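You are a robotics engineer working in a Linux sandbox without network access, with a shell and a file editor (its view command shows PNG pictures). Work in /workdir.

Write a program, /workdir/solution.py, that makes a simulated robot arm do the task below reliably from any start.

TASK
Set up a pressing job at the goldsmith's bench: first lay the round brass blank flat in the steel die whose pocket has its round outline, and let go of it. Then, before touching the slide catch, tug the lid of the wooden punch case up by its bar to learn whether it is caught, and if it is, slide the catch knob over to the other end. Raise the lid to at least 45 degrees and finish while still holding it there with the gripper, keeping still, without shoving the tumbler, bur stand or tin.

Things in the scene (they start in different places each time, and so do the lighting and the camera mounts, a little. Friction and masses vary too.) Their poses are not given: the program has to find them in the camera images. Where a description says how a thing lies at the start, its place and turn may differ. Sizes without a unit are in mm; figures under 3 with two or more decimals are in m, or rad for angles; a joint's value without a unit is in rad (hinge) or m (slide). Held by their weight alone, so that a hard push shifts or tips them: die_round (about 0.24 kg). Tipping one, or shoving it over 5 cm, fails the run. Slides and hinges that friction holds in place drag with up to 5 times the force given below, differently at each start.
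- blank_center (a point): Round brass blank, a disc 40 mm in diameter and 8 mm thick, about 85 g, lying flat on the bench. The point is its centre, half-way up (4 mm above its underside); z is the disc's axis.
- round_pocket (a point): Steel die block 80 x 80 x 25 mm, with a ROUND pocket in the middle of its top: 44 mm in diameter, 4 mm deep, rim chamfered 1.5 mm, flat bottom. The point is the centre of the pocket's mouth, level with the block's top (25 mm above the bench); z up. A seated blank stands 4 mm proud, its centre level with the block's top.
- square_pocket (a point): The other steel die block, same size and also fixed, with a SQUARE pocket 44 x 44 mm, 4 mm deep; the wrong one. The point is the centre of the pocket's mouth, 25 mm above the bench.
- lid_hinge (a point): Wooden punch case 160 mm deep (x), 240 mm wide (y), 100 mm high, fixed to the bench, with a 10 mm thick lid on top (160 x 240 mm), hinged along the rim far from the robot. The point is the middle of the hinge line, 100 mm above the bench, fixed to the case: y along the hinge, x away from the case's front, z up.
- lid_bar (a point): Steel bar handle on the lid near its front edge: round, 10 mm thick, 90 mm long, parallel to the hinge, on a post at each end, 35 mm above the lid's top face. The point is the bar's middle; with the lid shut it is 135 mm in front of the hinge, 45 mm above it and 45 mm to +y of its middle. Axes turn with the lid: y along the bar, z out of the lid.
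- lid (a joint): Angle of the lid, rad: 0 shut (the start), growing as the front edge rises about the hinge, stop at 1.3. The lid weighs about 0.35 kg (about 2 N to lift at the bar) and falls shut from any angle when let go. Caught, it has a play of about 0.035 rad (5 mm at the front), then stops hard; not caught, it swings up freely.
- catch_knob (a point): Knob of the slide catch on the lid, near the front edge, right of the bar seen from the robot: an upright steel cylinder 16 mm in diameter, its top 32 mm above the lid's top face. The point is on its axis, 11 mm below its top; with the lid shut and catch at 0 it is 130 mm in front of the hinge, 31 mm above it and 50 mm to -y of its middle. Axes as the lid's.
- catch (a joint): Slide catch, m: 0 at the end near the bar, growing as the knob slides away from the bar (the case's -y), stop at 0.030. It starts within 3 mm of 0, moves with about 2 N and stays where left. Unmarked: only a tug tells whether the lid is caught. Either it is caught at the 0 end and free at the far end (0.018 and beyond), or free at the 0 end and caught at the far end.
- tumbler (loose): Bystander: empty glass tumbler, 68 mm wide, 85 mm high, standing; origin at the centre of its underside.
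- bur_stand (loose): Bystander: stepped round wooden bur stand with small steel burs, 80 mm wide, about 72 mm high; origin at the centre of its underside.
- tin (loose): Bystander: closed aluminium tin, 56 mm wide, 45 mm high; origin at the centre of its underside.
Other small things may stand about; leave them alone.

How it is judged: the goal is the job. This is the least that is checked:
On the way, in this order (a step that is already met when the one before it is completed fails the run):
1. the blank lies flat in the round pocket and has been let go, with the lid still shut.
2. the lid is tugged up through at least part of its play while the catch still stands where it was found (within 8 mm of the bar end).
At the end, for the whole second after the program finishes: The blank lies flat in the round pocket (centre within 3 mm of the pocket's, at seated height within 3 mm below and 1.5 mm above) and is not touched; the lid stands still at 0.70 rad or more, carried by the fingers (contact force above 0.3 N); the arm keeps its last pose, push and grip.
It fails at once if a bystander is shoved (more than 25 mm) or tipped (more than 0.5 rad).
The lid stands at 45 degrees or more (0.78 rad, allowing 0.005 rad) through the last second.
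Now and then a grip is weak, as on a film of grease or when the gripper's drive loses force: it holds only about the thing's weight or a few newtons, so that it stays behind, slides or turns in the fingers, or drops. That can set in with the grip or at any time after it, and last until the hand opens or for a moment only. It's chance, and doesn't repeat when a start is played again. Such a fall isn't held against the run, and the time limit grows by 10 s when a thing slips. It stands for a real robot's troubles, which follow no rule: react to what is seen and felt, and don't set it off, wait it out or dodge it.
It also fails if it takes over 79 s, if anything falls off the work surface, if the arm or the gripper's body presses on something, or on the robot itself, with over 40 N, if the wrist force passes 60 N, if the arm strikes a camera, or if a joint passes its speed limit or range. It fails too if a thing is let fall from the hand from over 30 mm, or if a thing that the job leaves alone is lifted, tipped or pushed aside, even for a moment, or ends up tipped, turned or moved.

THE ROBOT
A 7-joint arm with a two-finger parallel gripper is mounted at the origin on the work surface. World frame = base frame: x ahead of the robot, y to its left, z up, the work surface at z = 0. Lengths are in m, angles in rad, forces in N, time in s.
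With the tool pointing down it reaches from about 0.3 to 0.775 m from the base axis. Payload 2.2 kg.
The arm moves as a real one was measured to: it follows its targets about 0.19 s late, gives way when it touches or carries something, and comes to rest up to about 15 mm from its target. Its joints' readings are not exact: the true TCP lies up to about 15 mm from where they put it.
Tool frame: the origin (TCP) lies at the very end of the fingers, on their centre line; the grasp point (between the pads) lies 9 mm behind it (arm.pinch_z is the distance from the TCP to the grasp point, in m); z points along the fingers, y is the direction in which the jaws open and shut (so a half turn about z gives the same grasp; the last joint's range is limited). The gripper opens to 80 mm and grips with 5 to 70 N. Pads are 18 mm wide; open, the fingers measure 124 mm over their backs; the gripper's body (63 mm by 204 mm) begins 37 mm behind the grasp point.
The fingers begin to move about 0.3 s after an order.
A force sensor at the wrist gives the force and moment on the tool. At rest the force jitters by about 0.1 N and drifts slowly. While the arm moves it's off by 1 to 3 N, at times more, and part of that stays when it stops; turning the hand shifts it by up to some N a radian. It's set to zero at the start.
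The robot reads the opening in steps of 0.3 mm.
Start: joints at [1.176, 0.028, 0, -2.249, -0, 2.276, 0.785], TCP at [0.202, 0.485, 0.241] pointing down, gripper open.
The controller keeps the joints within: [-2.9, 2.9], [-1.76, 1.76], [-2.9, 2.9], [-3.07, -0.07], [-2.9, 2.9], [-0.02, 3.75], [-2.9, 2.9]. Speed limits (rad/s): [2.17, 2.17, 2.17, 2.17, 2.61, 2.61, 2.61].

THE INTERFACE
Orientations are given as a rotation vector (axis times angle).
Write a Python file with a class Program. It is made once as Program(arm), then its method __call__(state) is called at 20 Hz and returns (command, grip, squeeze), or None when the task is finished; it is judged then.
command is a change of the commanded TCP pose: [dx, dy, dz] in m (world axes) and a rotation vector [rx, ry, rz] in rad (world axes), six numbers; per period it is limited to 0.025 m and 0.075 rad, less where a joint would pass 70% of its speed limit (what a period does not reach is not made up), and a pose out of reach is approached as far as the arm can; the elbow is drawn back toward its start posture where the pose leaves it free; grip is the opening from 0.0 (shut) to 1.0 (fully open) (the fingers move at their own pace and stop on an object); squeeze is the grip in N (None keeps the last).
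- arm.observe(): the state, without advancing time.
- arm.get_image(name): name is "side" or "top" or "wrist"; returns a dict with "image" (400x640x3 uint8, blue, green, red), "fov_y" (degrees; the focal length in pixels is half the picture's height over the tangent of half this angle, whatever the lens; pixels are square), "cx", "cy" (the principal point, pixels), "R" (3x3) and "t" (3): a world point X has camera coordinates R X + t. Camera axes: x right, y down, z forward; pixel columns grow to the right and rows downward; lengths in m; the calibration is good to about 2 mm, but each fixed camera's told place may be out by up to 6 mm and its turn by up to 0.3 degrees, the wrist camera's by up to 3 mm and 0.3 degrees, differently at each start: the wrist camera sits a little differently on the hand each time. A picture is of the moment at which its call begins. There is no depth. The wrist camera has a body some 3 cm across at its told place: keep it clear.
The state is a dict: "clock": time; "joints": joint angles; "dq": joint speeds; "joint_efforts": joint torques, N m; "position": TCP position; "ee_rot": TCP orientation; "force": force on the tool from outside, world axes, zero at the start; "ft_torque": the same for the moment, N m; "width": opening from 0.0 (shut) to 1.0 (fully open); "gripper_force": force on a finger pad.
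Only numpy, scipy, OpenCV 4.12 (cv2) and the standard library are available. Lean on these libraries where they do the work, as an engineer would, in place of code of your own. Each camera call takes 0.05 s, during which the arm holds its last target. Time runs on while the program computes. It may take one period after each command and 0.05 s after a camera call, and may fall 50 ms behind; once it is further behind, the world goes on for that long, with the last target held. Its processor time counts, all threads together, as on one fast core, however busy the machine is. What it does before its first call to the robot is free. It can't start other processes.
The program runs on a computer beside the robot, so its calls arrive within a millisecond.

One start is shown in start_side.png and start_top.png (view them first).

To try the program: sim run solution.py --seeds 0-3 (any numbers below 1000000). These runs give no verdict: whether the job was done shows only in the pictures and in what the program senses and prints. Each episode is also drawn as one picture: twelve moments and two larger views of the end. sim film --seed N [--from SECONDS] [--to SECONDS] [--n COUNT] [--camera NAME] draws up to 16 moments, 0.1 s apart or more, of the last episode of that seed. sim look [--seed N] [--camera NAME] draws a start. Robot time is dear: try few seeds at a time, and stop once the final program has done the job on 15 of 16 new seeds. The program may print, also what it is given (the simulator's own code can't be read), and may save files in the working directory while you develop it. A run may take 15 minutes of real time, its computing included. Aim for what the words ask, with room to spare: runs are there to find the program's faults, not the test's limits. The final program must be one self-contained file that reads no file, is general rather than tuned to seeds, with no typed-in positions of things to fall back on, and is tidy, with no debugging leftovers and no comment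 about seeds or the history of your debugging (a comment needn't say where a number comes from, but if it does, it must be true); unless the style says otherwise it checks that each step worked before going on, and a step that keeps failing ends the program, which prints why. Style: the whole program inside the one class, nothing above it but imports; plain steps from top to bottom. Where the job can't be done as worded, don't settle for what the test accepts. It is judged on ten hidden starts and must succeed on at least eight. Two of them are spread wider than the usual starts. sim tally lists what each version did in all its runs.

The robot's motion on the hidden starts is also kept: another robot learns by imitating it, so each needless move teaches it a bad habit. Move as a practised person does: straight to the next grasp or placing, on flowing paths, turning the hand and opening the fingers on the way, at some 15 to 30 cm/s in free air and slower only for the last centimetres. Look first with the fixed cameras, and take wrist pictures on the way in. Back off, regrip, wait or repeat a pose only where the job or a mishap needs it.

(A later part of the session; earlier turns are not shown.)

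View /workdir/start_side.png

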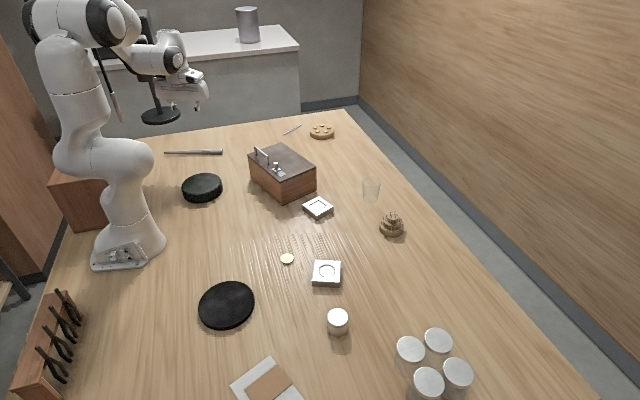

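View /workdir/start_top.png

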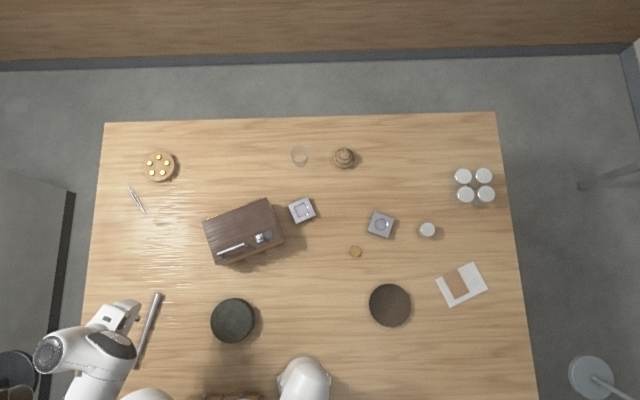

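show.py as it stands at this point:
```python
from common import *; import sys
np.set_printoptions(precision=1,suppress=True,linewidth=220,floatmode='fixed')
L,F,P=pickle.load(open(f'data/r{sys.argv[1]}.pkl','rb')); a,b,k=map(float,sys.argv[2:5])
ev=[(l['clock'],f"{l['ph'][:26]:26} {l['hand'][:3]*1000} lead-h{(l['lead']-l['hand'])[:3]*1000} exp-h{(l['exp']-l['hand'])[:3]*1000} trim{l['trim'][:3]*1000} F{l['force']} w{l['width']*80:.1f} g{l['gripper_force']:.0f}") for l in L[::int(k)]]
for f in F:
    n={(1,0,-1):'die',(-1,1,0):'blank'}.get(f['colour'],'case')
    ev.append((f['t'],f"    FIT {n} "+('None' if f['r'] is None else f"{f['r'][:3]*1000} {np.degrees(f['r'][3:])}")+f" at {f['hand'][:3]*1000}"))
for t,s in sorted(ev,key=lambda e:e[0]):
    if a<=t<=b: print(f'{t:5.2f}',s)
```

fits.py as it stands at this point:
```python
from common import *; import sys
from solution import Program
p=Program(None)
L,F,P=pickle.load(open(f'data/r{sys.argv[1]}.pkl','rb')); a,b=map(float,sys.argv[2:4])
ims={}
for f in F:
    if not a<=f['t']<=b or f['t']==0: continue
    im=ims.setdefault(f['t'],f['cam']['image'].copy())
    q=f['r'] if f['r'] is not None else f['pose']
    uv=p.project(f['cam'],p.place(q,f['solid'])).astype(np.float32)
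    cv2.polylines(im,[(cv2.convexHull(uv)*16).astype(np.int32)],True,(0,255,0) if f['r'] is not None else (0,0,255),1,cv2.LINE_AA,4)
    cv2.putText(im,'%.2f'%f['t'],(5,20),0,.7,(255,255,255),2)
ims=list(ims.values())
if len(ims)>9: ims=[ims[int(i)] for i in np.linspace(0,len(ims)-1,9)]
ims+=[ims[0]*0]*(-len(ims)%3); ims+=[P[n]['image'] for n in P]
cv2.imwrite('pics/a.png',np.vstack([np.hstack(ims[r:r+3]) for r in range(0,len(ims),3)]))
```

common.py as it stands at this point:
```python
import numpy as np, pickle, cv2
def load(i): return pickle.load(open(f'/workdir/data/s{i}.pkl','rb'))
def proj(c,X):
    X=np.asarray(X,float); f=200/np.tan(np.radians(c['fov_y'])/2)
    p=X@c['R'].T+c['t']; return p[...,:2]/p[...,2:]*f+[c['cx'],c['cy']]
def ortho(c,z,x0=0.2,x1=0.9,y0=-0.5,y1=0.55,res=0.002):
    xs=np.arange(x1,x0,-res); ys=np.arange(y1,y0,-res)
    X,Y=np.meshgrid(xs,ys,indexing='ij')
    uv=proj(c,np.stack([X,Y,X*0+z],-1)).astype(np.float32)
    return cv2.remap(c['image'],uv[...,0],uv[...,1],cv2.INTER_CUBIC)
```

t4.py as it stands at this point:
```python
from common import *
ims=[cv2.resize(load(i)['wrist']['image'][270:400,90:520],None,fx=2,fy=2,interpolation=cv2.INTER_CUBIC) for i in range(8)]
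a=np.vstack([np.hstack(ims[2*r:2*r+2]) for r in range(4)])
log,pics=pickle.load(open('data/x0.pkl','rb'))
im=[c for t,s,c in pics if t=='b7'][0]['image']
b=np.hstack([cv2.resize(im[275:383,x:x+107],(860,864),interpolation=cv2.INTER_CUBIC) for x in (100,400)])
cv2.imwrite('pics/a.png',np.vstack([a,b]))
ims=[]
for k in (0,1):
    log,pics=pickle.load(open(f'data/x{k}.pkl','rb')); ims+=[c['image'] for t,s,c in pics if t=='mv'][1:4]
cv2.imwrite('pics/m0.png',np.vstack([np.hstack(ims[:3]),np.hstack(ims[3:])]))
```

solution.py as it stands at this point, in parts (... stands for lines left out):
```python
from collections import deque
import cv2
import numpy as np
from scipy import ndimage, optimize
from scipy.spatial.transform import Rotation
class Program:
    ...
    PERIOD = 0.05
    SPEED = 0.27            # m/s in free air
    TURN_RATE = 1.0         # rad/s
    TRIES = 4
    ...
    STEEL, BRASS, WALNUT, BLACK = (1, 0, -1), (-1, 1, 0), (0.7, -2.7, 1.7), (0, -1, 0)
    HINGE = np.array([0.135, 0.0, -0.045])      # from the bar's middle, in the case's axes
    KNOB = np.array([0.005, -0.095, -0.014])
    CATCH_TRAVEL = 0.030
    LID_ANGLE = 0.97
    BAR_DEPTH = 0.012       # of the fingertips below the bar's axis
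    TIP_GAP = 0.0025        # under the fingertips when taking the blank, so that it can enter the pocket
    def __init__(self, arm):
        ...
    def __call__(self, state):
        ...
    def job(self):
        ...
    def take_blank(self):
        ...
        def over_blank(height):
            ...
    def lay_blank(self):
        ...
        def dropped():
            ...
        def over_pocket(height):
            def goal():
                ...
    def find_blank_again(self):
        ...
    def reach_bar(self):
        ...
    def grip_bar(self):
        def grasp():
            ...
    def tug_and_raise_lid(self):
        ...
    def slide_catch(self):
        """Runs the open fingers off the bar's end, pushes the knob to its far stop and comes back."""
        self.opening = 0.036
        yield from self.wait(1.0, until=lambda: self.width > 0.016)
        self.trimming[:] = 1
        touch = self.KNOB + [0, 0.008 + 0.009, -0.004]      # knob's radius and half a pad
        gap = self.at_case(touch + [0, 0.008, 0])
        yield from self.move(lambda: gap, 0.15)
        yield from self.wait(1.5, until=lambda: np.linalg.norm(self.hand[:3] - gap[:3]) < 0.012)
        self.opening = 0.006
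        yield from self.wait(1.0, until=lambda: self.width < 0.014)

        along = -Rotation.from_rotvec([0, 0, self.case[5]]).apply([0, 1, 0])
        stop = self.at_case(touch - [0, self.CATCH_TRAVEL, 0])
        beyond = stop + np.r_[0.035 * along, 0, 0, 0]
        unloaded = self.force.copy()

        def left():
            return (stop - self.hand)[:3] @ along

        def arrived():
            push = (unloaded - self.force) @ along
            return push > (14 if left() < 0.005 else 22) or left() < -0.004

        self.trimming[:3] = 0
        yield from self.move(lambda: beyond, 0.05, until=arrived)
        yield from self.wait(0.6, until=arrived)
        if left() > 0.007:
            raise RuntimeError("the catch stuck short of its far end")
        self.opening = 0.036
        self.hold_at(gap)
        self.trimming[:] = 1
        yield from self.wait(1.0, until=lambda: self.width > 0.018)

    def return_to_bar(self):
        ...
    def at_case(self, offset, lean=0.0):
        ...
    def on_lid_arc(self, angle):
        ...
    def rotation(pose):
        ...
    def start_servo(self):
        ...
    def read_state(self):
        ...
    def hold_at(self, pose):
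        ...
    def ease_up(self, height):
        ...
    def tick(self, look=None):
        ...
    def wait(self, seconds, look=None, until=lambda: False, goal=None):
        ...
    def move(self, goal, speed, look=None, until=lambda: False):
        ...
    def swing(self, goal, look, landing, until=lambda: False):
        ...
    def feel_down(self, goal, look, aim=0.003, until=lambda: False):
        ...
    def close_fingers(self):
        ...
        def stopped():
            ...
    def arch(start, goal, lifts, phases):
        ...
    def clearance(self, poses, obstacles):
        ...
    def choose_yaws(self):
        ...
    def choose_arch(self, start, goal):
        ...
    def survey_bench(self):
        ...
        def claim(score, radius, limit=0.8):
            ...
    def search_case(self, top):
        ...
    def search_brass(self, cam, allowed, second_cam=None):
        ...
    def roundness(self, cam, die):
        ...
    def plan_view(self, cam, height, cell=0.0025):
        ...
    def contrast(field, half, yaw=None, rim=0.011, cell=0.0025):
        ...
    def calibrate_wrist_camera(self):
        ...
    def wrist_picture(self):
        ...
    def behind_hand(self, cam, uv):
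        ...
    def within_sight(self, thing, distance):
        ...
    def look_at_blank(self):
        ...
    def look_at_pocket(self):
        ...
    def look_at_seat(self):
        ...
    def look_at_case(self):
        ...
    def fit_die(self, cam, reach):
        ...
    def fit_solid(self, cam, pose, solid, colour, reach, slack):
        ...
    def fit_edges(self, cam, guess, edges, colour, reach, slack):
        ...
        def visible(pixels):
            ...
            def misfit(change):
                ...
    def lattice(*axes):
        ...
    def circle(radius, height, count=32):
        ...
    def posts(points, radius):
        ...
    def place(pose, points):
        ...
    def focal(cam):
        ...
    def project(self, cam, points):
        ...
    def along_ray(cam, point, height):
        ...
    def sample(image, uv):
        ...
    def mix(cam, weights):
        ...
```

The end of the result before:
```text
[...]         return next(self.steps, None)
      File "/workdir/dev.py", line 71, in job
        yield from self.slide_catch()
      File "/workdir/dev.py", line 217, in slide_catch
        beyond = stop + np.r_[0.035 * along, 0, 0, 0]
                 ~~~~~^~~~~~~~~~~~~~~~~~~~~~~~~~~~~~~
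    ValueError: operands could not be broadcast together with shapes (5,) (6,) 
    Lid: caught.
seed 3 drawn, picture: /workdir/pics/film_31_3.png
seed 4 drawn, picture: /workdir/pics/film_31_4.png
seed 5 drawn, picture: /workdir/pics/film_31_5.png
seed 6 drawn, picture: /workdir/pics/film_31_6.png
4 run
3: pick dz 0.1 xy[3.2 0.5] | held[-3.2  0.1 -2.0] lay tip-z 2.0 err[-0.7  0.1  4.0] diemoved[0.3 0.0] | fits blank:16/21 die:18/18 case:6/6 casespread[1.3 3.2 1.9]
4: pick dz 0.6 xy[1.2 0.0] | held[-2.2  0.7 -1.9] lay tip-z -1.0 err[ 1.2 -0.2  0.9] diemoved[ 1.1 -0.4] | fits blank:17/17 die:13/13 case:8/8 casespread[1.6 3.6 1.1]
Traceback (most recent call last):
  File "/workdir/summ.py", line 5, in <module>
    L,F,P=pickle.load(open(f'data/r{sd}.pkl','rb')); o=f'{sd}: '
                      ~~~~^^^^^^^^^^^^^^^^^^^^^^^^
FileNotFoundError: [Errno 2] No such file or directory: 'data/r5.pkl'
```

```bash
cd /workdir; sed -i 's/np.r_\[0.035 \* along, 0, 0, 0\]/np.r_[0.035 * along, 0, 0]/' solution.py; python3 show.py 3 4 12 2 | cut -c1-190;python3 fits.py 3 4.5 12
```

View /workdir/pics/a.png

```text
 4.08 take_blank/swing           [ 511.4 -285.2   53.8] lead-h[ 19.2 -35.8 -39.4] exp-h[ 11.4 -10.1 -13.9] trim[ 0.8  1.4 -2.1] F[-0.5 -0.5 -0.1] w58.1 g0
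 4.08     FIT blank [ 529.7 -319.9    6.7] [0.0 0.0 0.0] at [ 511.4 -285.2   53.8]
 4.22 take_blank/feel_down       [ 518.5 -299.0   40.1] lead-h[ 11.2 -20.9 -28.7] exp-h[ 7.4 -5.4 -8.2] trim[ 1.7  1.3 -2.9] F[ 0.5 -0.2 -0.3] w58.1 g0
 4.28     FIT blank [ 529.2 -319.1    7.6] [0.0 0.0 0.0] at [ 520.4 -302.7   36.0]
 4.38 take_blank/feel_down       [ 523.8 -309.3   27.8] lead-h[  5.4  -9.7 -19.2] exp-h[ 4.9 -4.6 -5.8] trim[ 2.8  0.8 -3.7] F[ 0.3 -0.8 -0.2] w58.1 g0
 4.47 take_blank/feel_down       [ 526.1 -314.2   20.7] lead-h[  3.1  -4.9 -12.1] exp-h[ 3.7 -4.8 -5.9] trim[ 3.6  0.3 -4.1] F[-0.1  0.0  0.1] w58.1 g0
 4.47     FIT blank [ 529.2 -318.5    8.4] [0.0 0.0 0.0] at [ 526.1 -314.2   20.7]
 4.62 take_blank/feel_down       [ 528.8 -317.8   12.3] lead-h[ 0.4 -0.6 -7.5] exp-h[ 0.9 -1.8 -0.4] trim[ 4.2 -0.4 -4.0] F[-0.3 -0.1 -0.3] w58.1 g0
 4.67     FIT blank [ 529.0 -318.0    9.1] [0.0 0.0 0.0] at [ 529.4 -318.2   10.4]
 4.78 take_blank/feel_down       [ 530.9 -317.9    7.7] lead-h[-1.9 -0.1 -6.7] exp-h[-1.5 -1.4  1.4] trim[ 3.9 -1.0 -3.2] F[-0.3 -0.1 -0.7] w58.1 g0
 4.88 take_blank/feel_down       [ 532.0 -317.6    6.3] lead-h[-3.0 -0.4 -7.7] exp-h[-2.7 -1.3  1.2] trim[ 3.2 -1.4 -2.6] F[ 0.0  0.3 -0.3] w58.1 g0
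 4.97 take_blank/wait            [ 532.2 -317.5    5.3] lead-h[0.0 0.0 2.5] exp-h[0.0 0.0 2.5] trim[ 2.4 -1.8  3.0] F[-3.0  1.6  6.2] w58.1 g4
 5.08 take_blank/wait            [ 532.1 -317.7    5.4] lead-h[0.1 0.2 2.4] exp-h[0.1 0.2 2.4] trim[ 2.5 -1.7  3.7] F[-2.0  1.2  3.1] w58.1 g2
 5.17 take_blank/close_fingers/w [ 533.0 -318.6    6.5] lead-h[-0.8  1.1  1.2] exp-h[-0.8  1.1  1.2] trim[ 2.3 -1.5  4.1] F[-0.1 -0.5 -0.5] w58.1 g0
 5.28 take_blank/close_fingers/w [ 534.8 -319.6    7.9] lead-h[-2.6  2.0 -0.1] exp-h[-2.6  2.0 -0.1] trim[ 1.7 -1.0  4.2] F[ 0.1  0.0 -0.4] w58.1 g0
 5.38 take_blank/close_fingers/w [ 535.7 -319.9    8.3] lead-h[-3.5  2.4 -0.6] exp-h[-3.5  2.4 -0.6] trim[ 0.8 -0.3  4.0] F[ 0.0 -0.3 -0.4] w58.1 g0
 5.47 take_blank/close_fingers/w [ 535.7 -319.5    8.0] lead-h[-3.5  2.0 -0.2] exp-h[-3.5  2.0 -0.2] trim[-0.2  0.3  3.9] F[-0.2 -0.1 -0.7] w55.8 g0
 5.58 take_blank/close_fingers/w [ 535.6 -319.2    7.5] lead-h[-3.4  1.7  0.3] exp-h[-3.4  1.7  0.3] trim[-1.2  0.8  4.0] F[-0.2  0.1 -0.0] w47.3 g0
 5.67 take_blank/close_fingers/w [ 535.5 -319.0    7.2] lead-h[-3.3  1.5  0.5] exp-h[-3.3  1.5  0.5] trim[-2.1  1.2  4.1] F[ 0.7 -0.5 -0.0] w38.7 g25
 5.78 lay_blank/swing            [ 535.4 -319.0    7.2] lead-h[-2.9  1.6 14.0] exp-h[-3.2  1.5  0.5] trim[-3.0  1.6  4.3] F[ 0.7 -0.2 -0.4] w38.7 g25
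 5.88 lay_blank/swing            [ 535.4 -319.0    7.2] lead-h[ 0.3  3.1 40.8] exp-h[-3.2  1.5  0.5] trim[-3.9  2.0  4.4] F[ 0.4  0.1 -0.9] w38.7 g25
 5.97 lay_blank/swing            [ 535.2 -319.1    7.6] lead-h[ 7.5  6.5 66.2] exp-h[-2.8  1.6  3.0] trim[-4.5  2.3  4.5] F[ 0.4 -0.0 -1.8] w38.7 g25
 6.08 lay_blank/swing            [ 535.6 -319.4   11.1] lead-h[19.3 12.5 86.0] exp-h[-2.5  2.3  7.9] trim[-4.8  2.5  4.8] F[-0.1 -0.4 -2.0] w38.7 g25
 6.17 lay_blank/swing            [ 537.5 -319.1   20.7] lead-h[36.4 21.1 92.9] exp-h[-2.1  3.1 13.0] trim[-5.0  2.7  5.1] F[-0.7 -0.9 -2.5] w38.7 g25
 6.28 lay_blank/swing            [ 541.7 -317.1   38.1] lead-h[53.7 29.2 76.5] exp-h[-1.2  3.5 16.2] trim[-5.1  2.8  5.3] F[-0.4 -0.2 -2.7] w38.7 g25
 6.38 lay_blank/swing            [ 548.1 -312.5   61.6] lead-h[62.0 31.4 41.2] exp-h[ 1.6  3.2 14.6] trim[-5.3  2.8  5.5] F[-0.8 -0.0 -2.3] w38.7 g25
 6.47 lay_blank/swing            [ 558.2 -305.3   86.4] lead-h[59.9 27.9  2.0] exp-h[4.9 2.3 7.3] trim[-5.4  2.8  5.5] F[-0.7 -1.0 -0.3] w38.7 g25
 6.58 lay_blank/swing            [ 571.4 -296.1  105.9] lead-h[ 50.9  20.7 -30.7] exp-h[15.5  4.2 -1.4] trim[-5.5  2.6  5.2] F[-0.3 -0.1  0.8] w38.7 g25
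 6.58     FIT blank None at [ 571.4 -296.1  105.9]
 6.58     FIT die [ 627.1 -272.6   29.5] [-3.7  4.3  6.8] at [ 571.4 -296.1  105.9]
 6.72 lay_blank/swing            [ 590.6 -281.5  116.5] lead-h[ 35.2   8.3 -53.4] exp-h[ 10.7  -3.7 -15.6] trim[-5.2  2.0  4.6] F[0.5 0.7 0.1] w38.7 g25
 6.78     FIT blank None at [ 595.5 -277.6  115.3]
 6.78     FIT die [ 627.0 -273.3   29.3] [-6.9  4.0  6.4] at [ 595.5 -277.6  115.3]
 6.88 lay_blank/swing            [ 603.7 -271.2  106.2] lead-h[ 23.1  -2.2 -55.9] exp-h[ 12.1  -7.1 -19.2] trim[-4.4  1.2  3.8] F[ 0.3  0.5 -0.9] w38.7 g25
 6.97 lay_blank/swing            [ 608.2 -267.9   92.8] lead-h[ 18.7  -5.4 -49.3] exp-h[ 14.4  -7.1 -21.2] trim[-3.8  0.6  3.2] F[ 0.4  0.6 -1.0] w38.7 g25
 6.97     FIT blank None at [ 608.2 -267.9   92.8]
 6.97     FIT die [ 627.3 -273.2   29.6] [-7.1  3.8  6.5] at [ 608.2 -267.9   92.8]
 7.12 lay_blank/feel_down        [ 611.7 -267.1   72.7] lead-h[ 15.6  -6.0 -33.4] exp-h[ 13.1  -6.8 -10.0] trim[-2.6 -0.6  2.0] F[ 0.4  0.0 -2.5] w38.7 g25
 7.17     FIT blank None at [ 612.6 -267.4   67.3]
 7.17     FIT die [ 627.8 -273.2   29.2] [-4.8  3.8  6.8] at [ 612.6 -267.4   67.3]
 7.28 lay_blank/feel_down        [ 614.8 -268.4   58.0] lead-h[ 12.9  -4.8 -21.9] exp-h[11.7 -4.9 -6.7] trim[-1.1 -2.1  0.9] F[-0.1 -0.1 -1.8] w38.7 g25
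 7.38 lay_blank/feel_down        [ 616.5 -269.2   50.9] lead-h[ 11.2  -3.9 -14.8] exp-h[10.5 -4.0 -7.7] trim[ 0.0 -3.1  0.3] F[-0.4 -0.1 -1.1] w38.7 g25
 7.38     FIT blank None at [ 616.5 -269.2   50.9]
 7.38     FIT die [ 627.9 -272.8   28.9] [-3.6  3.8  6.9] at [ 616.5 -269.2   50.9]
 7.53 lay_blank/feel_down        [ 619.0 -270.7   43.3] lead-h[ 8.9 -2.1 -7.4] exp-h[ 8.2 -2.5 -3.3] trim[ 2.0 -4.2 -0.6] F[ 0.2 -0.2 -1.7] w38.7 g25
 7.58     FIT blank [-2.9 -0.4 -2.0] [0.0 0.0 0.0] at [ 619.8 -271.1   41.6]
 7.58     FIT die [ 628.0 -272.5   29.2] [-3.5  3.8  6.9] at [ 619.8 -271.1   41.6]
 7.67 lay_blank/feel_down        [ 621.6 -272.0   39.3] lead-h[ 7.7  2.0 -3.2] exp-h[ 5.9 -1.1 -2.0] trim[ 4.0 -4.8 -1.2] F[ 0.0 -0.2 -1.1] w38.7 g25
 7.78 lay_blank/feel_down        [ 623.3 -272.5   37.9] lead-h[ 6.0  2.6 -1.8] exp-h[ 4.6 -0.3 -1.7] trim[ 5.3 -5.0 -1.5] F[-0.3 -0.5 -1.5] w38.7 g25
 7.78     FIT blank [-3.2  0.3 -2.0] [0.0 0.0 0.0] at [ 623.3 -272.5   37.9]
 7.78     FIT die [ 627.9 -272.4   29.0] [-3.3  3.8  7.0] at [ 623.3 -272.5   37.9]
 7.92 lay_blank/feel_down        [ 626.1 -272.7   37.1] lead-h[ 2.6  3.3 -1.2] exp-h[ 2.1  0.6 -1.0] trim[ 6.4 -5.0 -1.9] F[-0.2 -0.4 -1.1] w38.7 g25
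 7.97     FIT blank [-3.1  0.1 -2.0] [0.0 0.0 0.0] at [ 626.9 -272.5   37.0]
 7.97     FIT die [ 627.8 -272.4   28.9] [-3.2  3.9  7.0] at [ 626.9 -272.5   37.0]
 8.07 lay_blank/feel_down        [ 628.6 -271.8   36.7] lead-h[ 0.1  2.4 -0.9] exp-h[ 0.1  0.9 -0.7] trim[ 6.5 -4.8 -2.3] F[ 0.1 -0.2 -1.1] w38.7 g25
 8.18 lay_blank/feel_down        [ 629.6 -271.1   36.4] lead-h[-0.9  1.6 -0.6] exp-h[-0.7  1.2 -0.4] trim[ 6.3 -4.6 -2.4] F[-0.0 -0.3 -1.5] w38.7 g25
 8.18     FIT blank [-3.2  0.1 -2.0] [0.0 0.0 0.0] at [ 629.6 -271.1   36.4]
 8.18     FIT die [ 627.7 -272.5   28.7] [-3.1  3.9  7.0] at [ 629.6 -271.1   36.4]
 8.32 lay_blank/feel_down        [ 630.7 -270.2   36.0] lead-h[-2.1  0.7 -0.3] exp-h[-1.9  0.6 -0.0] trim[ 5.6 -4.4 -2.4] F[-0.1 -0.2 -1.5] w38.7 g25
 8.38     FIT blank [-3.1  0.1 -2.0] [0.0 0.0 0.0] at [ 630.9 -270.2   35.8]
 8.38     FIT die [ 627.7 -272.6   28.7] [-3.1  4.0  7.0] at [ 630.9 -270.2   35.8]
 8.47 lay_blank/feel_down        [ 631.1 -270.3   35.6] lead-h[-2.4  0.7 -0.0] exp-h[-2.4  0.9  0.2] trim[ 4.7 -4.1 -2.4] F[-0.1 -0.3 -1.2] w38.7 g25
 8.57 lay_blank/feel_down        [ 631.1 -270.6   35.5] lead-h[-2.4  1.0  0.1] exp-h[-2.4  1.2  0.2] trim[ 4.0 -3.8 -2.3] F[-0.0 -0.3 -1.3] w38.7 g25
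 8.57     FIT blank [-3.1  0.1 -2.0] [0.0 0.0 0.0] at [ 631.1 -270.6   35.5]
 8.57     FIT die [ 627.7 -272.5   28.6] [-3.0  4.0  7.0] at [ 631.1 -270.6   35.5]
 8.72 lay_blank/feel_down        [ 631.0 -271.0   35.5] lead-h[-2.3  1.5 -0.0] exp-h[-2.3  1.5  0.2] trim[ 3.0 -3.1 -2.2] F[-0.0 -0.1 -1.3] w38.7 g25
 8.78     FIT blank [-3.2  0.0 -2.0] [0.0 0.0 0.0] at [ 631.0 -271.1   35.5]
 8.78     FIT die [ 627.7 -272.5   28.5] [-2.9  4.1  7.0] at [ 631.0 -271.1   35.5]
 8.88 lay_blank/feel_down        [ 630.9 -271.1   35.5] lead-h[-2.2  1.5 -0.1] exp-h[-2.3  1.5  0.1] trim[ 2.1 -2.5 -2.1] F[-0.2 -0.2 -1.3] w38.7 g25
 8.97 lay_blank/feel_down        [ 631.0 -270.9   35.5] lead-h[-2.3  1.4 -0.0] exp-h[-2.3  1.4  0.1] trim[ 1.4 -2.1 -2.1] F[-0.2 -0.0 -1.2] w38.7 g25
 8.97     FIT blank [-3.2  0.1 -2.0] [0.0 0.0 0.0] at [ 631.0 -270.9   35.5]
 8.97     FIT die [ 627.7 -272.5   28.4] [-2.9  4.1  7.0] at [ 631.0 -270.9   35.5]
 9.12 lay_blank/feel_down        [ 630.9 -270.6   35.3] lead-h[-2.2  1.2 -1.1] exp-h[-2.2  1.1  0.3] trim[ 0.5 -1.6 -2.0] F[-0.0 -0.1 -1.4] w38.7 g25
 9.18     FIT blank [-3.2  0.1 -2.0] [0.0 0.0 0.0] at [ 630.8 -270.5   35.1]
 9.18     FIT die [ 627.7 -272.5   28.4] [-2.8  4.2  7.0] at [ 630.8 -270.5   35.1]
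 9.28 lay_blank/feel_down        [ 630.5 -270.3   34.6] lead-h[-1.8  0.8 -4.2] exp-h[-1.8  0.8  0.8] trim[-0.3 -1.3 -1.7] F[-0.4 -0.2 -1.4] w38.7 g25
 9.38 lay_blank/feel_down        [ 630.0 -270.1   34.0] lead-h[-1.4  0.6 -6.1] exp-h[-1.3  0.6  0.9] trim[-0.7 -1.1 -1.4] F[-0.3  0.1 -1.3] w38.7 g25
 9.47 lay_blank/feel_down        [ 629.5 -269.9   33.3] lead-h[-0.8  0.4 -7.9] exp-h[-0.8  0.4  0.6] trim[-1.0 -1.0 -1.1] F[-0.2 -0.3 -1.2] w38.7 g25
 9.57 lay_blank/feel_down        [ 628.8 -269.6   32.4] lead-h[-0.1  0.2 -9.5] exp-h[-0.1  0.1 -0.2] trim[-1.1 -0.9 -0.8] F[-0.1 -0.1 -0.9] w38.7 g25
 9.68 lay_blank/feel_down        [ 628.1 -269.4   31.3] lead-h[  0.6  -0.1 -10.9] exp-h[ 0.6 -0.1 -1.4] trim[-1.0 -0.9 -0.8] F[-0.1 -0.4 -1.1] w38.7 g25
 9.78 lay_blank/feel_down        [ 628.0 -269.3   30.4] lead-h[  0.7  -0.1 -12.5] exp-h[ 0.7 -0.2 -3.0] trim[-0.7 -1.0 -1.1] F[-0.6  0.1  1.2] w38.7 g26
 9.88 lay_blank/wait             [ 628.0 -269.3   30.4] lead-h[ 0.0 -0.0  1.0] exp-h[ 0.0 -0.0  1.0] trim[-0.7 -1.0  3.1] F[-1.6  0.4  2.5] w38.7 g28
 9.97 lay_blank/wait             [ 628.1 -269.4   30.6] lead-h[-0.1  0.1  0.8] exp-h[-0.1  0.1  0.8] trim[-0.7 -1.0  3.4] F[ 0.2 -0.1 -1.0] w38.7 g25
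10.07 lay_blank/wait             [ 628.0 -269.4   30.6] lead-h[-0.1  0.1  0.8] exp-h[-0.1  0.1  0.8] trim[-0.7 -1.0  3.6] F[ 0.2  0.1 -1.1] w38.7 g25
10.18 lay_blank/wait             [ 628.0 -269.5   30.6] lead-h[-0.0  0.2  0.8] exp-h[-0.0  0.2  0.8] trim[-0.7 -0.9  3.8] F[-0.1 -0.0 -1.0] w38.7 g25
10.28 lay_blank/wait             [ 628.0 -269.5   30.6] lead-h[-0.0  0.2  0.8] exp-h[-0.0  0.2  0.8] trim[-0.7 -0.9  4.0] F[ 0.1 -0.2 -0.4] w41.0 g0
10.38 lay_blank/move             [ 628.2 -269.7   31.2] lead-h[-0.2  0.3 13.2] exp-h[-0.2  0.3  0.2] trim[-0.8 -0.8  4.1] F[-0.2 -0.1 -0.3] w49.5 g0
10.47 lay_blank/move             [ 628.6 -269.8   32.0] lead-h[-0.6  0.5 25.4] exp-h[-0.6  0.5 -0.2] trim[-0.9 -0.7  4.0] F[-0.5 -0.2 -0.6] w56.8 g0
10.57 lay_blank/move             [ 629.2 -270.1   33.6] lead-h[-1.2  0.7 36.8] exp-h[-1.2  0.7  0.9] trim[-1.1 -0.5  3.9] F[-0.4  0.2 -0.8] w57.8 g0
10.62     FIT die [ 628.1 -272.5   29.5] [-4.6  4.1  7.0] at [ 629.8 -270.3   35.0]
10.62     FIT blank [ 627.0 -271.0   29.5] [-4.6  4.1  0.0] at [ 629.8 -270.3   35.0]
10.72 lay_blank/move             [ 631.8 -271.0   39.9] lead-h[-3.8  1.7 50.0] exp-h[-3.8  1.7  4.2] trim[-1.8 -0.2  3.8] F[ 0.4 -0.1 -1.1] w58.1 g0
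10.82 lay_blank/move             [ 634.1 -271.9   47.0] lead-h[-6.1  2.6 55.9] exp-h[-6.1  2.6 13.0] trim[-2.4  0.1  4.0] F[-0.5  0.3 -0.8] w58.1 g0
10.82     FIT die [ 627.5 -272.4   30.7] [-2.7 -0.9  7.4] at [ 634.1 -271.9   47.0]
10.82     FIT blank [ 626.8 -272.3   30.7] [-2.7 -0.9  0.0] at [ 634.1 -271.9   47.0]
10.97 reach_bar/swing            [ 636.0 -272.5   63.8] lead-h[-9.9  9.8 53.8] exp-h[-8.0  3.1  8.7] trim[-3.3  0.6  4.4] F[ 0.4 -0.3 -0.6] w58.1 g0
11.07 reach_bar/swing            [ 636.3 -272.5   77.1] lead-h[-16.4  31.1  55.8] exp-h[-8.3  3.1  7.0] trim[-3.8  1.0  4.6] F[-0.1  0.2 -1.1] w58.1 g0
11.18 reach_bar/swing            [ 636.0 -271.6   91.2] lead-h[-22.8  53.3  54.1] exp-h[-8.5  3.9  4.7] trim[-4.3  1.2  4.5] F[ 0.1 -0.2 -0.6] w58.1 g0
11.28 reach_bar/swing            [ 635.0 -267.9  104.7] lead-h[-28.7  73.3  51.5] exp-h[-9.2  6.1  3.9] trim[-4.7  1.4  4.4] F[-0.0 -0.6 -0.6] w58.1 g0
11.38 reach_bar/swing            [ 633.2 -259.3  117.2] lead-h[-33.9  88.8  48.9] exp-h[-10.6   8.7   3.8] trim[-5.0  1.6  4.2] F[ 0.5 -0.5  0.1] w58.1 g0
11.47 reach_bar/swing            [ 630.3 -244.8  128.9] lead-h[-38.1  98.7  46.2] exp-h[-12.6  11.2   5.1] trim[-5.2  1.7  4.2] F[-0.6 -0.9 -0.7] w58.1 g0
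11.57 reach_bar/swing            [ 626.3 -224.2  140.6] lead-h[-41.3 102.8  42.7] exp-h[-14.9  11.9   5.7] trim[-5.4  1.7  4.1] F[-0.3 -0.3  0.2] w58.1 g0
11.68 reach_bar/swing            [ 621.2 -199.1  152.1] lead-h[-43.4 102.6  38.6] exp-h[-16.5  10.0   5.2] trim[-5.5  1.7  4.1] F[ 0.0 -0.9 -0.0] w58.1 g0
11.78 reach_bar/swing            [ 614.7 -172.2  162.9] lead-h[-44.2 100.9  34.5] exp-h[-17.0   7.1   4.3] trim[-5.7  1.5  4.1] F[-0.3 -0.4 -0.4] w58.1 g0
11.88 reach_bar/swing            [ 607.2 -145.5  172.7] lead-h[-44.1  99.5  30.5] exp-h[-16.6   4.8   3.4] trim[-5.9  1.4  4.1] F[ 0.6  0.4 -0.1] w58.1 g0
11.97 reach_bar/swing            [ 599.0 -119.5  181.4] lead-h[-43.3  99.0  26.5] exp-h[-15.6   3.5   2.8] trim[-6.0  1.2  4.1] F[-0.2  0.3 -0.9] w58.1 g0
```

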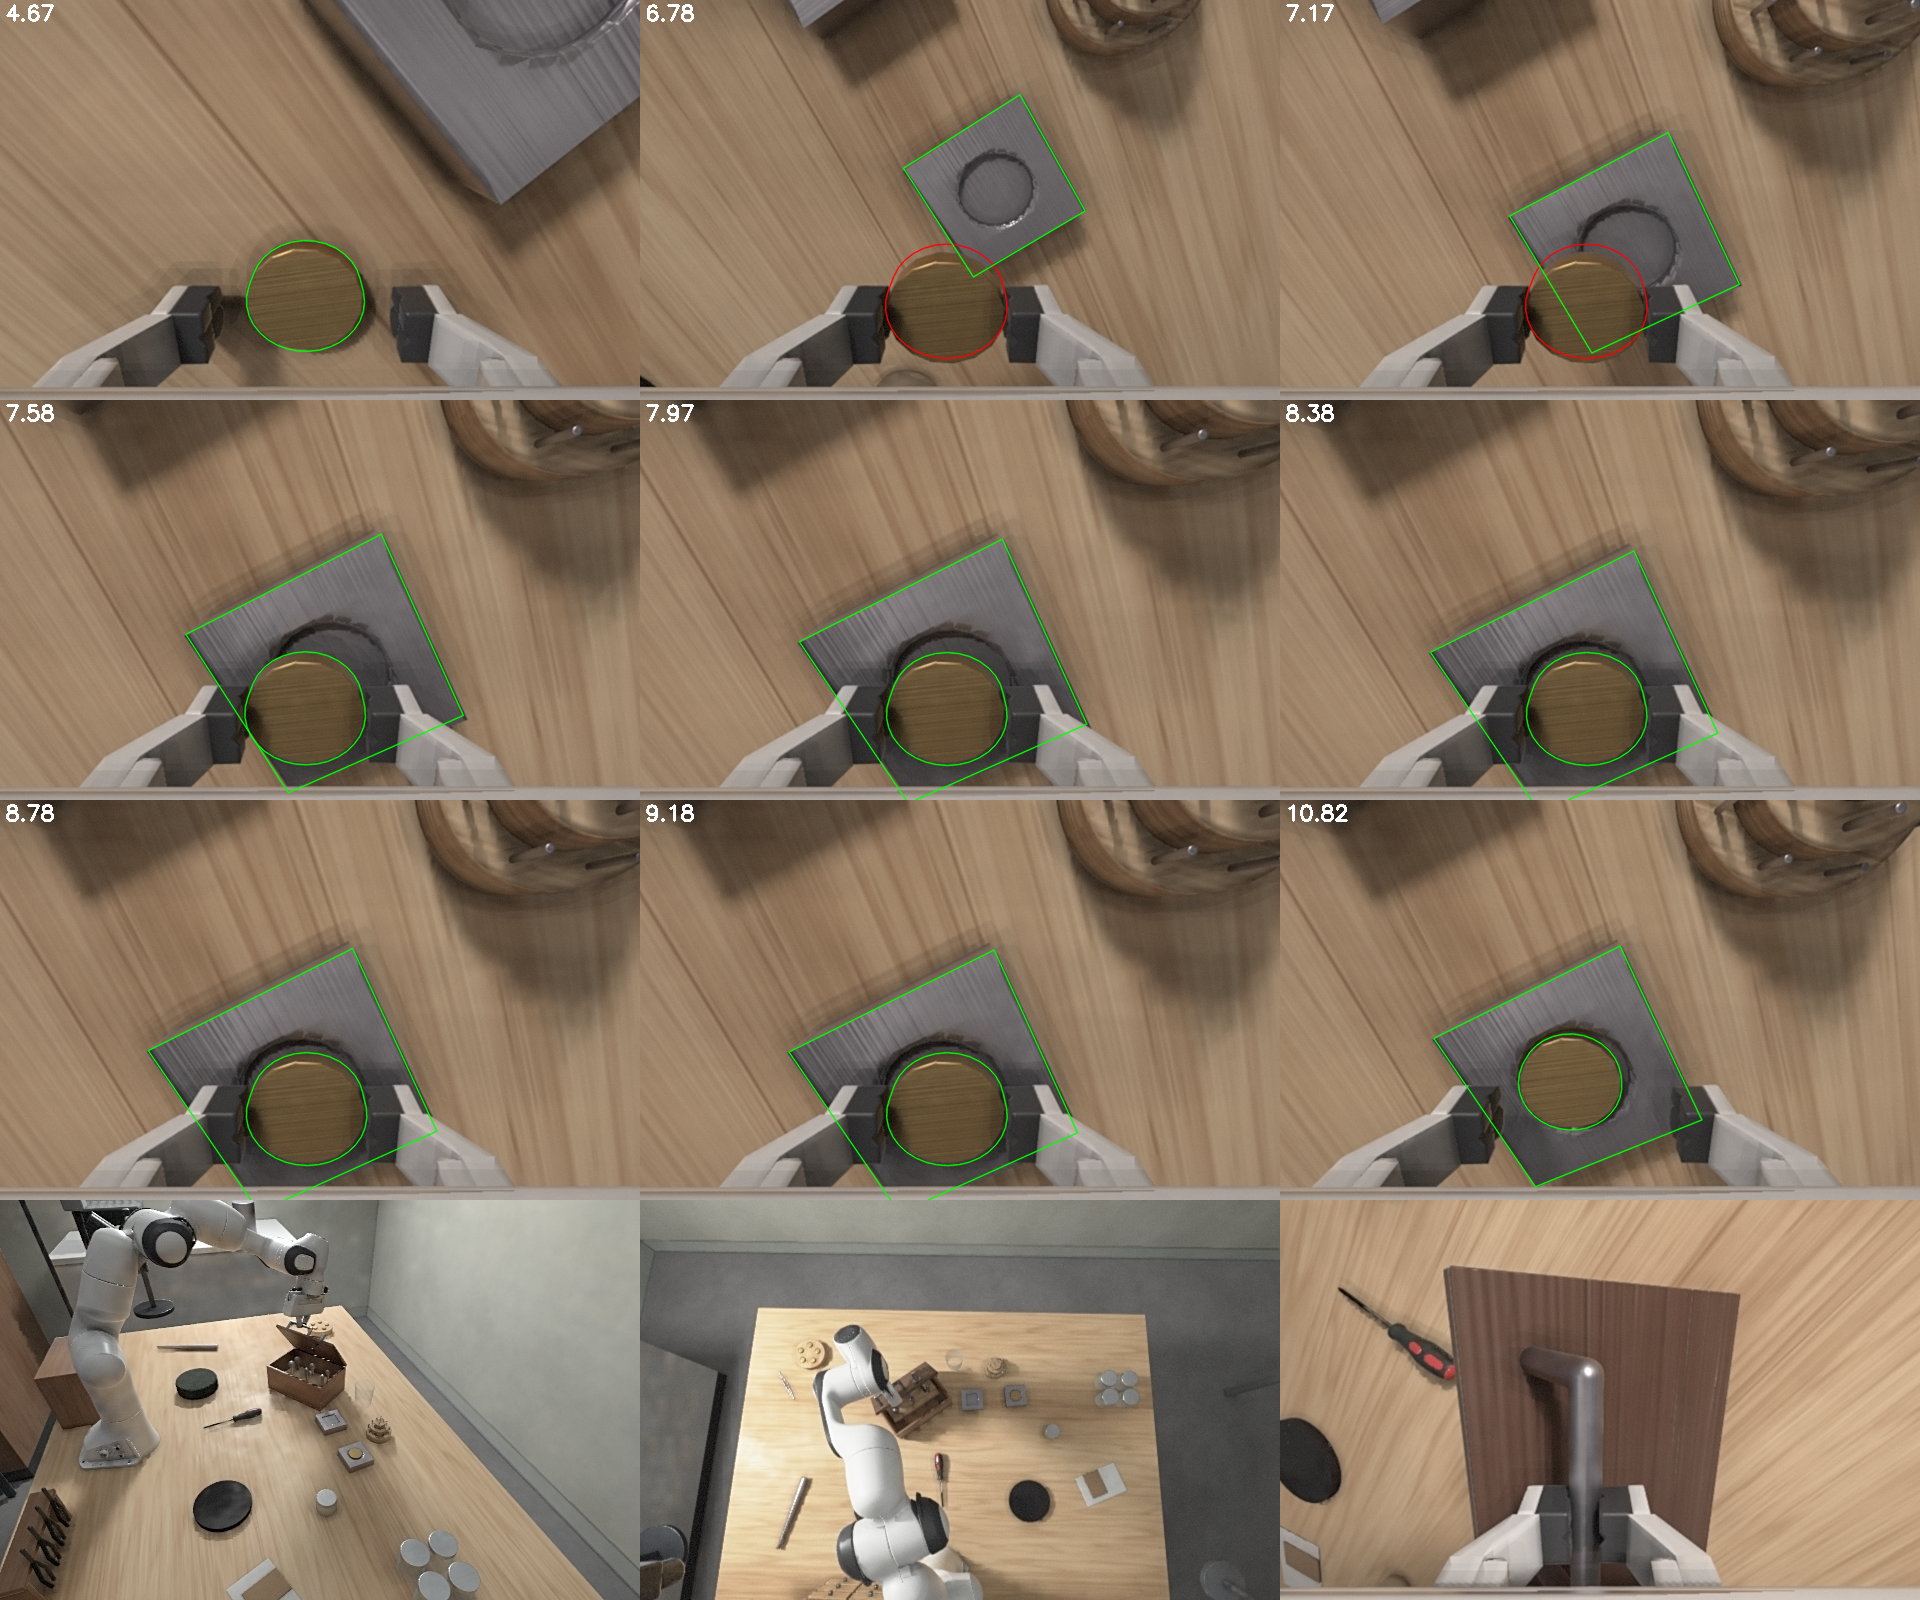

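```bash
cd /workdir; cat > t10.py <<'E'
from common import *; from scipy.spatial.transform import Rotation as Ro; from scipy import optimize
np.set_printoptions(precision=2,suppress=True,linewidth=200)
DH=[(0,.333,0),(0,0,-1),(0,.316,1),(.0825,0,1),(-.0825,.384,-1),(0,0,1),(.088,0,1)]
def jac(q,p):
    R=np.eye(3); o=np.zeros(3); J=[]
    for (a,d,al),t in zip(DH,q):
        o=o+R[:,0]*a; R=R@Ro.from_euler('XZ',[al*np.pi/2,t]).as_matrix(); o=o+R[:,2]*d
        J.append(np.r_[np.cross(R[:,2],p-o),R[:,2]])
    return np.array(J).T
D=[]
def add(log,C,CR):
    t=np.array([l['clock'] for l in log]); n=np.round(np.diff(t)/.05).astype(int).clip(1,3)
    D.append((log,np.c_[C,CR],n))
def ev(l): return l
runs=[]
for k in (0,1):
    log=[l for l in pickle.load(open(f'data/x{k}.pkl','rb'))[0] if l['clock']<14.2]
    runs.append((log,[l['cmd'] for l in log],[Ro.from_rotvec(l['cyaw']) for l in log]))
from solution import Program
for k in (2,3,4):
    L=pickle.load(open(f'data/r{k}.pkl','rb'))[0]; L=[l for l in L if 'tug' not in l['ph'] and l['ph']]
    runs.append((L,None,None))
X=[];Y=[];JJ=[]
for log,C,CR in runs:
    s=np.zeros(7); 
    if C is not None: q=[C[0]]*4; m=C[0].copy(); qr=[CR[0]]*4; mr=CR[0]
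    else: tq=[np.zeros(6)]*4; tm=np.zeros(6)
    for i in range(len(log)-1):
        l=log[i+1]; n=int(np.clip(round((l['clock']-log[i]['clock'])/.05),1,2))
        if C is not None:
            for j in range(n): q=q[1:]+[C[i]]; m=m+.48*(q[0]-m); qr=qr[1:]+[CR[i]]; mr=Ro.from_rotvec(.48*(qr[0]*mr.inv()).as_rotvec())*mr
            e=np.r_[m-l['position'],(mr*Ro.from_rotvec(l['ee_rot']).inv()).as_rotvec()]
        else:
            for j in range(n): tq=tq[1:]+[log[i]['trim']]; tm=tm+.48*(tq[0]-tm)
            ex=log[i]['exp']; e=np.r_[ex[:3]-l['position'],(Program.rotation(ex)*Ro.from_rotvec(l['ee_rot']).inv()).as_rotvec()]+tm
        s=np.clip(s+(l['joints']-log[i]['joints'])/.002,-1,1)
        if np.linalg.norm(l['force'])<2.5 and np.abs(l['dq']).max()>.01:
            X.append(np.r_[s,l['dq']]); Y.append(e); JJ.append(jac(l['joints'],l['position']))
X,Y,JJ=map(np.array,(X,Y,JJ)); W=np.array([1,1,1,.15,.15,.15])*1000
slow=np.abs(X[:,7:]).max(1)<.25
print(len(X),slow.sum(),'raw',(Y*1000).std(0),(Y[slow]*1000).std(0))
def rep(n,A):
    w=np.where(slow,1,.3)[:,None]*W
    c=np.linalg.lstsq((A*w[...,None]).reshape(-1,A.shape[2]),(Y*w).ravel(),rcond=None)[0]; r=(Y-A@c)*1000; print(n,c*(1000 if n[0]=='j' else 1),'\n   ',r.std(0),r[slow].std(0))
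rep('joint',JJ*X[:,None,:7]); rep('joint+visc',np.concatenate([JJ*X[:,None,:7],JJ*X[:,None,7:]],2))
K=np.diag([40,30,50,25,35,25,10.])+JJ.transpose(0,2,1)@np.diag([750,750,750,15,15,15.])@JJ
G=JJ@np.linalg.inv(K); rep('hybrid',G*X[:,None,:7]); rep('hybrid+visc',np.concatenate([G*X[:,None,:7],G*X[:,None,7:]],2))
E
python3 t10.py
```

```text
1138 648 raw [ 5.88  3.55  4.33  9.43 12.92 10.33] [ 3.57  2.12  2.87  5.74 11.35  9.02]
joint [-2.85  3.98 -2.21  3.31  2.44  8.15  7.7 ] 
    [4.97 3.   3.73 7.92 9.26 6.75] [3.37 1.73 2.29 5.36 8.28 6.29]
joint+visc [ -0.34   2.58  -1.08   2.5    2.89   5.18   7.54 -29.32  53.08  -3.4   55.13   4.32 121.89   0.97] 
    [ 3.43  2.26  3.36  8.62 10.17  6.93] [2.74 1.55 2.22 6.29 7.96 6.44]
hybrid [-0.5   0.97 -0.32  0.63  0.22  0.68  0.21] 
    [4.16 2.96 2.9  8.09 6.81 6.97] [2.65 1.6  1.97 6.67 6.19 5.98]
hybrid+visc [ 0.24  0.56  0.1   0.52  0.32  0.68  0.22 -9.14  5.81 -3.21  4.6   0.5   0.27  0.21] 
    [2.96 2.39 2.03 9.85 9.34 6.19] [2.37 1.54 1.85 6.25 6.34 6.01]
```

```bash
cd /workdir; cat >> t10.py <<'E'
V=np.einsum('nij,nj->ni',JJ[:,:3],X[:,7:]); T=JJ[:,:3,0]/np.linalg.norm(JJ[:,:3,0],axis=1,keepdims=True); Rr=np.c_[T[:,1],-T[:,0],T[:,0]*0]
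B=np.stack([Rr,T,T*0+[0,0,1]],1); v=np.einsum('nij,nj->ni',B,V); e=np.einsum('nij,nj->ni',B,Y[:,:3])*1000
u=v/np.sqrt((v**2).sum(1,keepdims=True)+.005**2); w=np.where(slow,1,.5)[:,None]
for n,A in(('dir',np.c_[u,u[:,0]*0+1]),('dir+v',np.c_[u,v,u[:,0]*0+1])):
    c=np.linalg.lstsq(A*w,e*w,rcond=None)[0]; print(n);print(c.T); r=e-A@c; print(e.std(0),r.std(0),r[slow].std(0))
E
python3 t10.py | tail -11
```

```text
    [2.96 2.39 2.03 9.85 9.34 6.19] [2.37 1.54 1.85 6.25 6.34 6.01]
dir
[[ 8.68 -0.54 -4.83 -1.61]
 [ 0.85 -2.87  0.    0.4 ]
 [-3.08  0.1   3.97  0.46]]
[5.75 3.74 4.33] [3.09 2.86 3.09] [2.41 1.69 2.39]
dir+v
[[  6.74  -0.71  -3.68  30.45   3.98 -15.26  -1.31]
 [  1.03  -0.17  -0.79  -0.76 -25.76  14.58   0.14]
 [ -0.54   0.2    1.49 -36.76  -6.6   35.79   0.01]]
[5.75 3.74 4.33] [2.81 2.13 2.36] [2.31 1.41 2.27]
```

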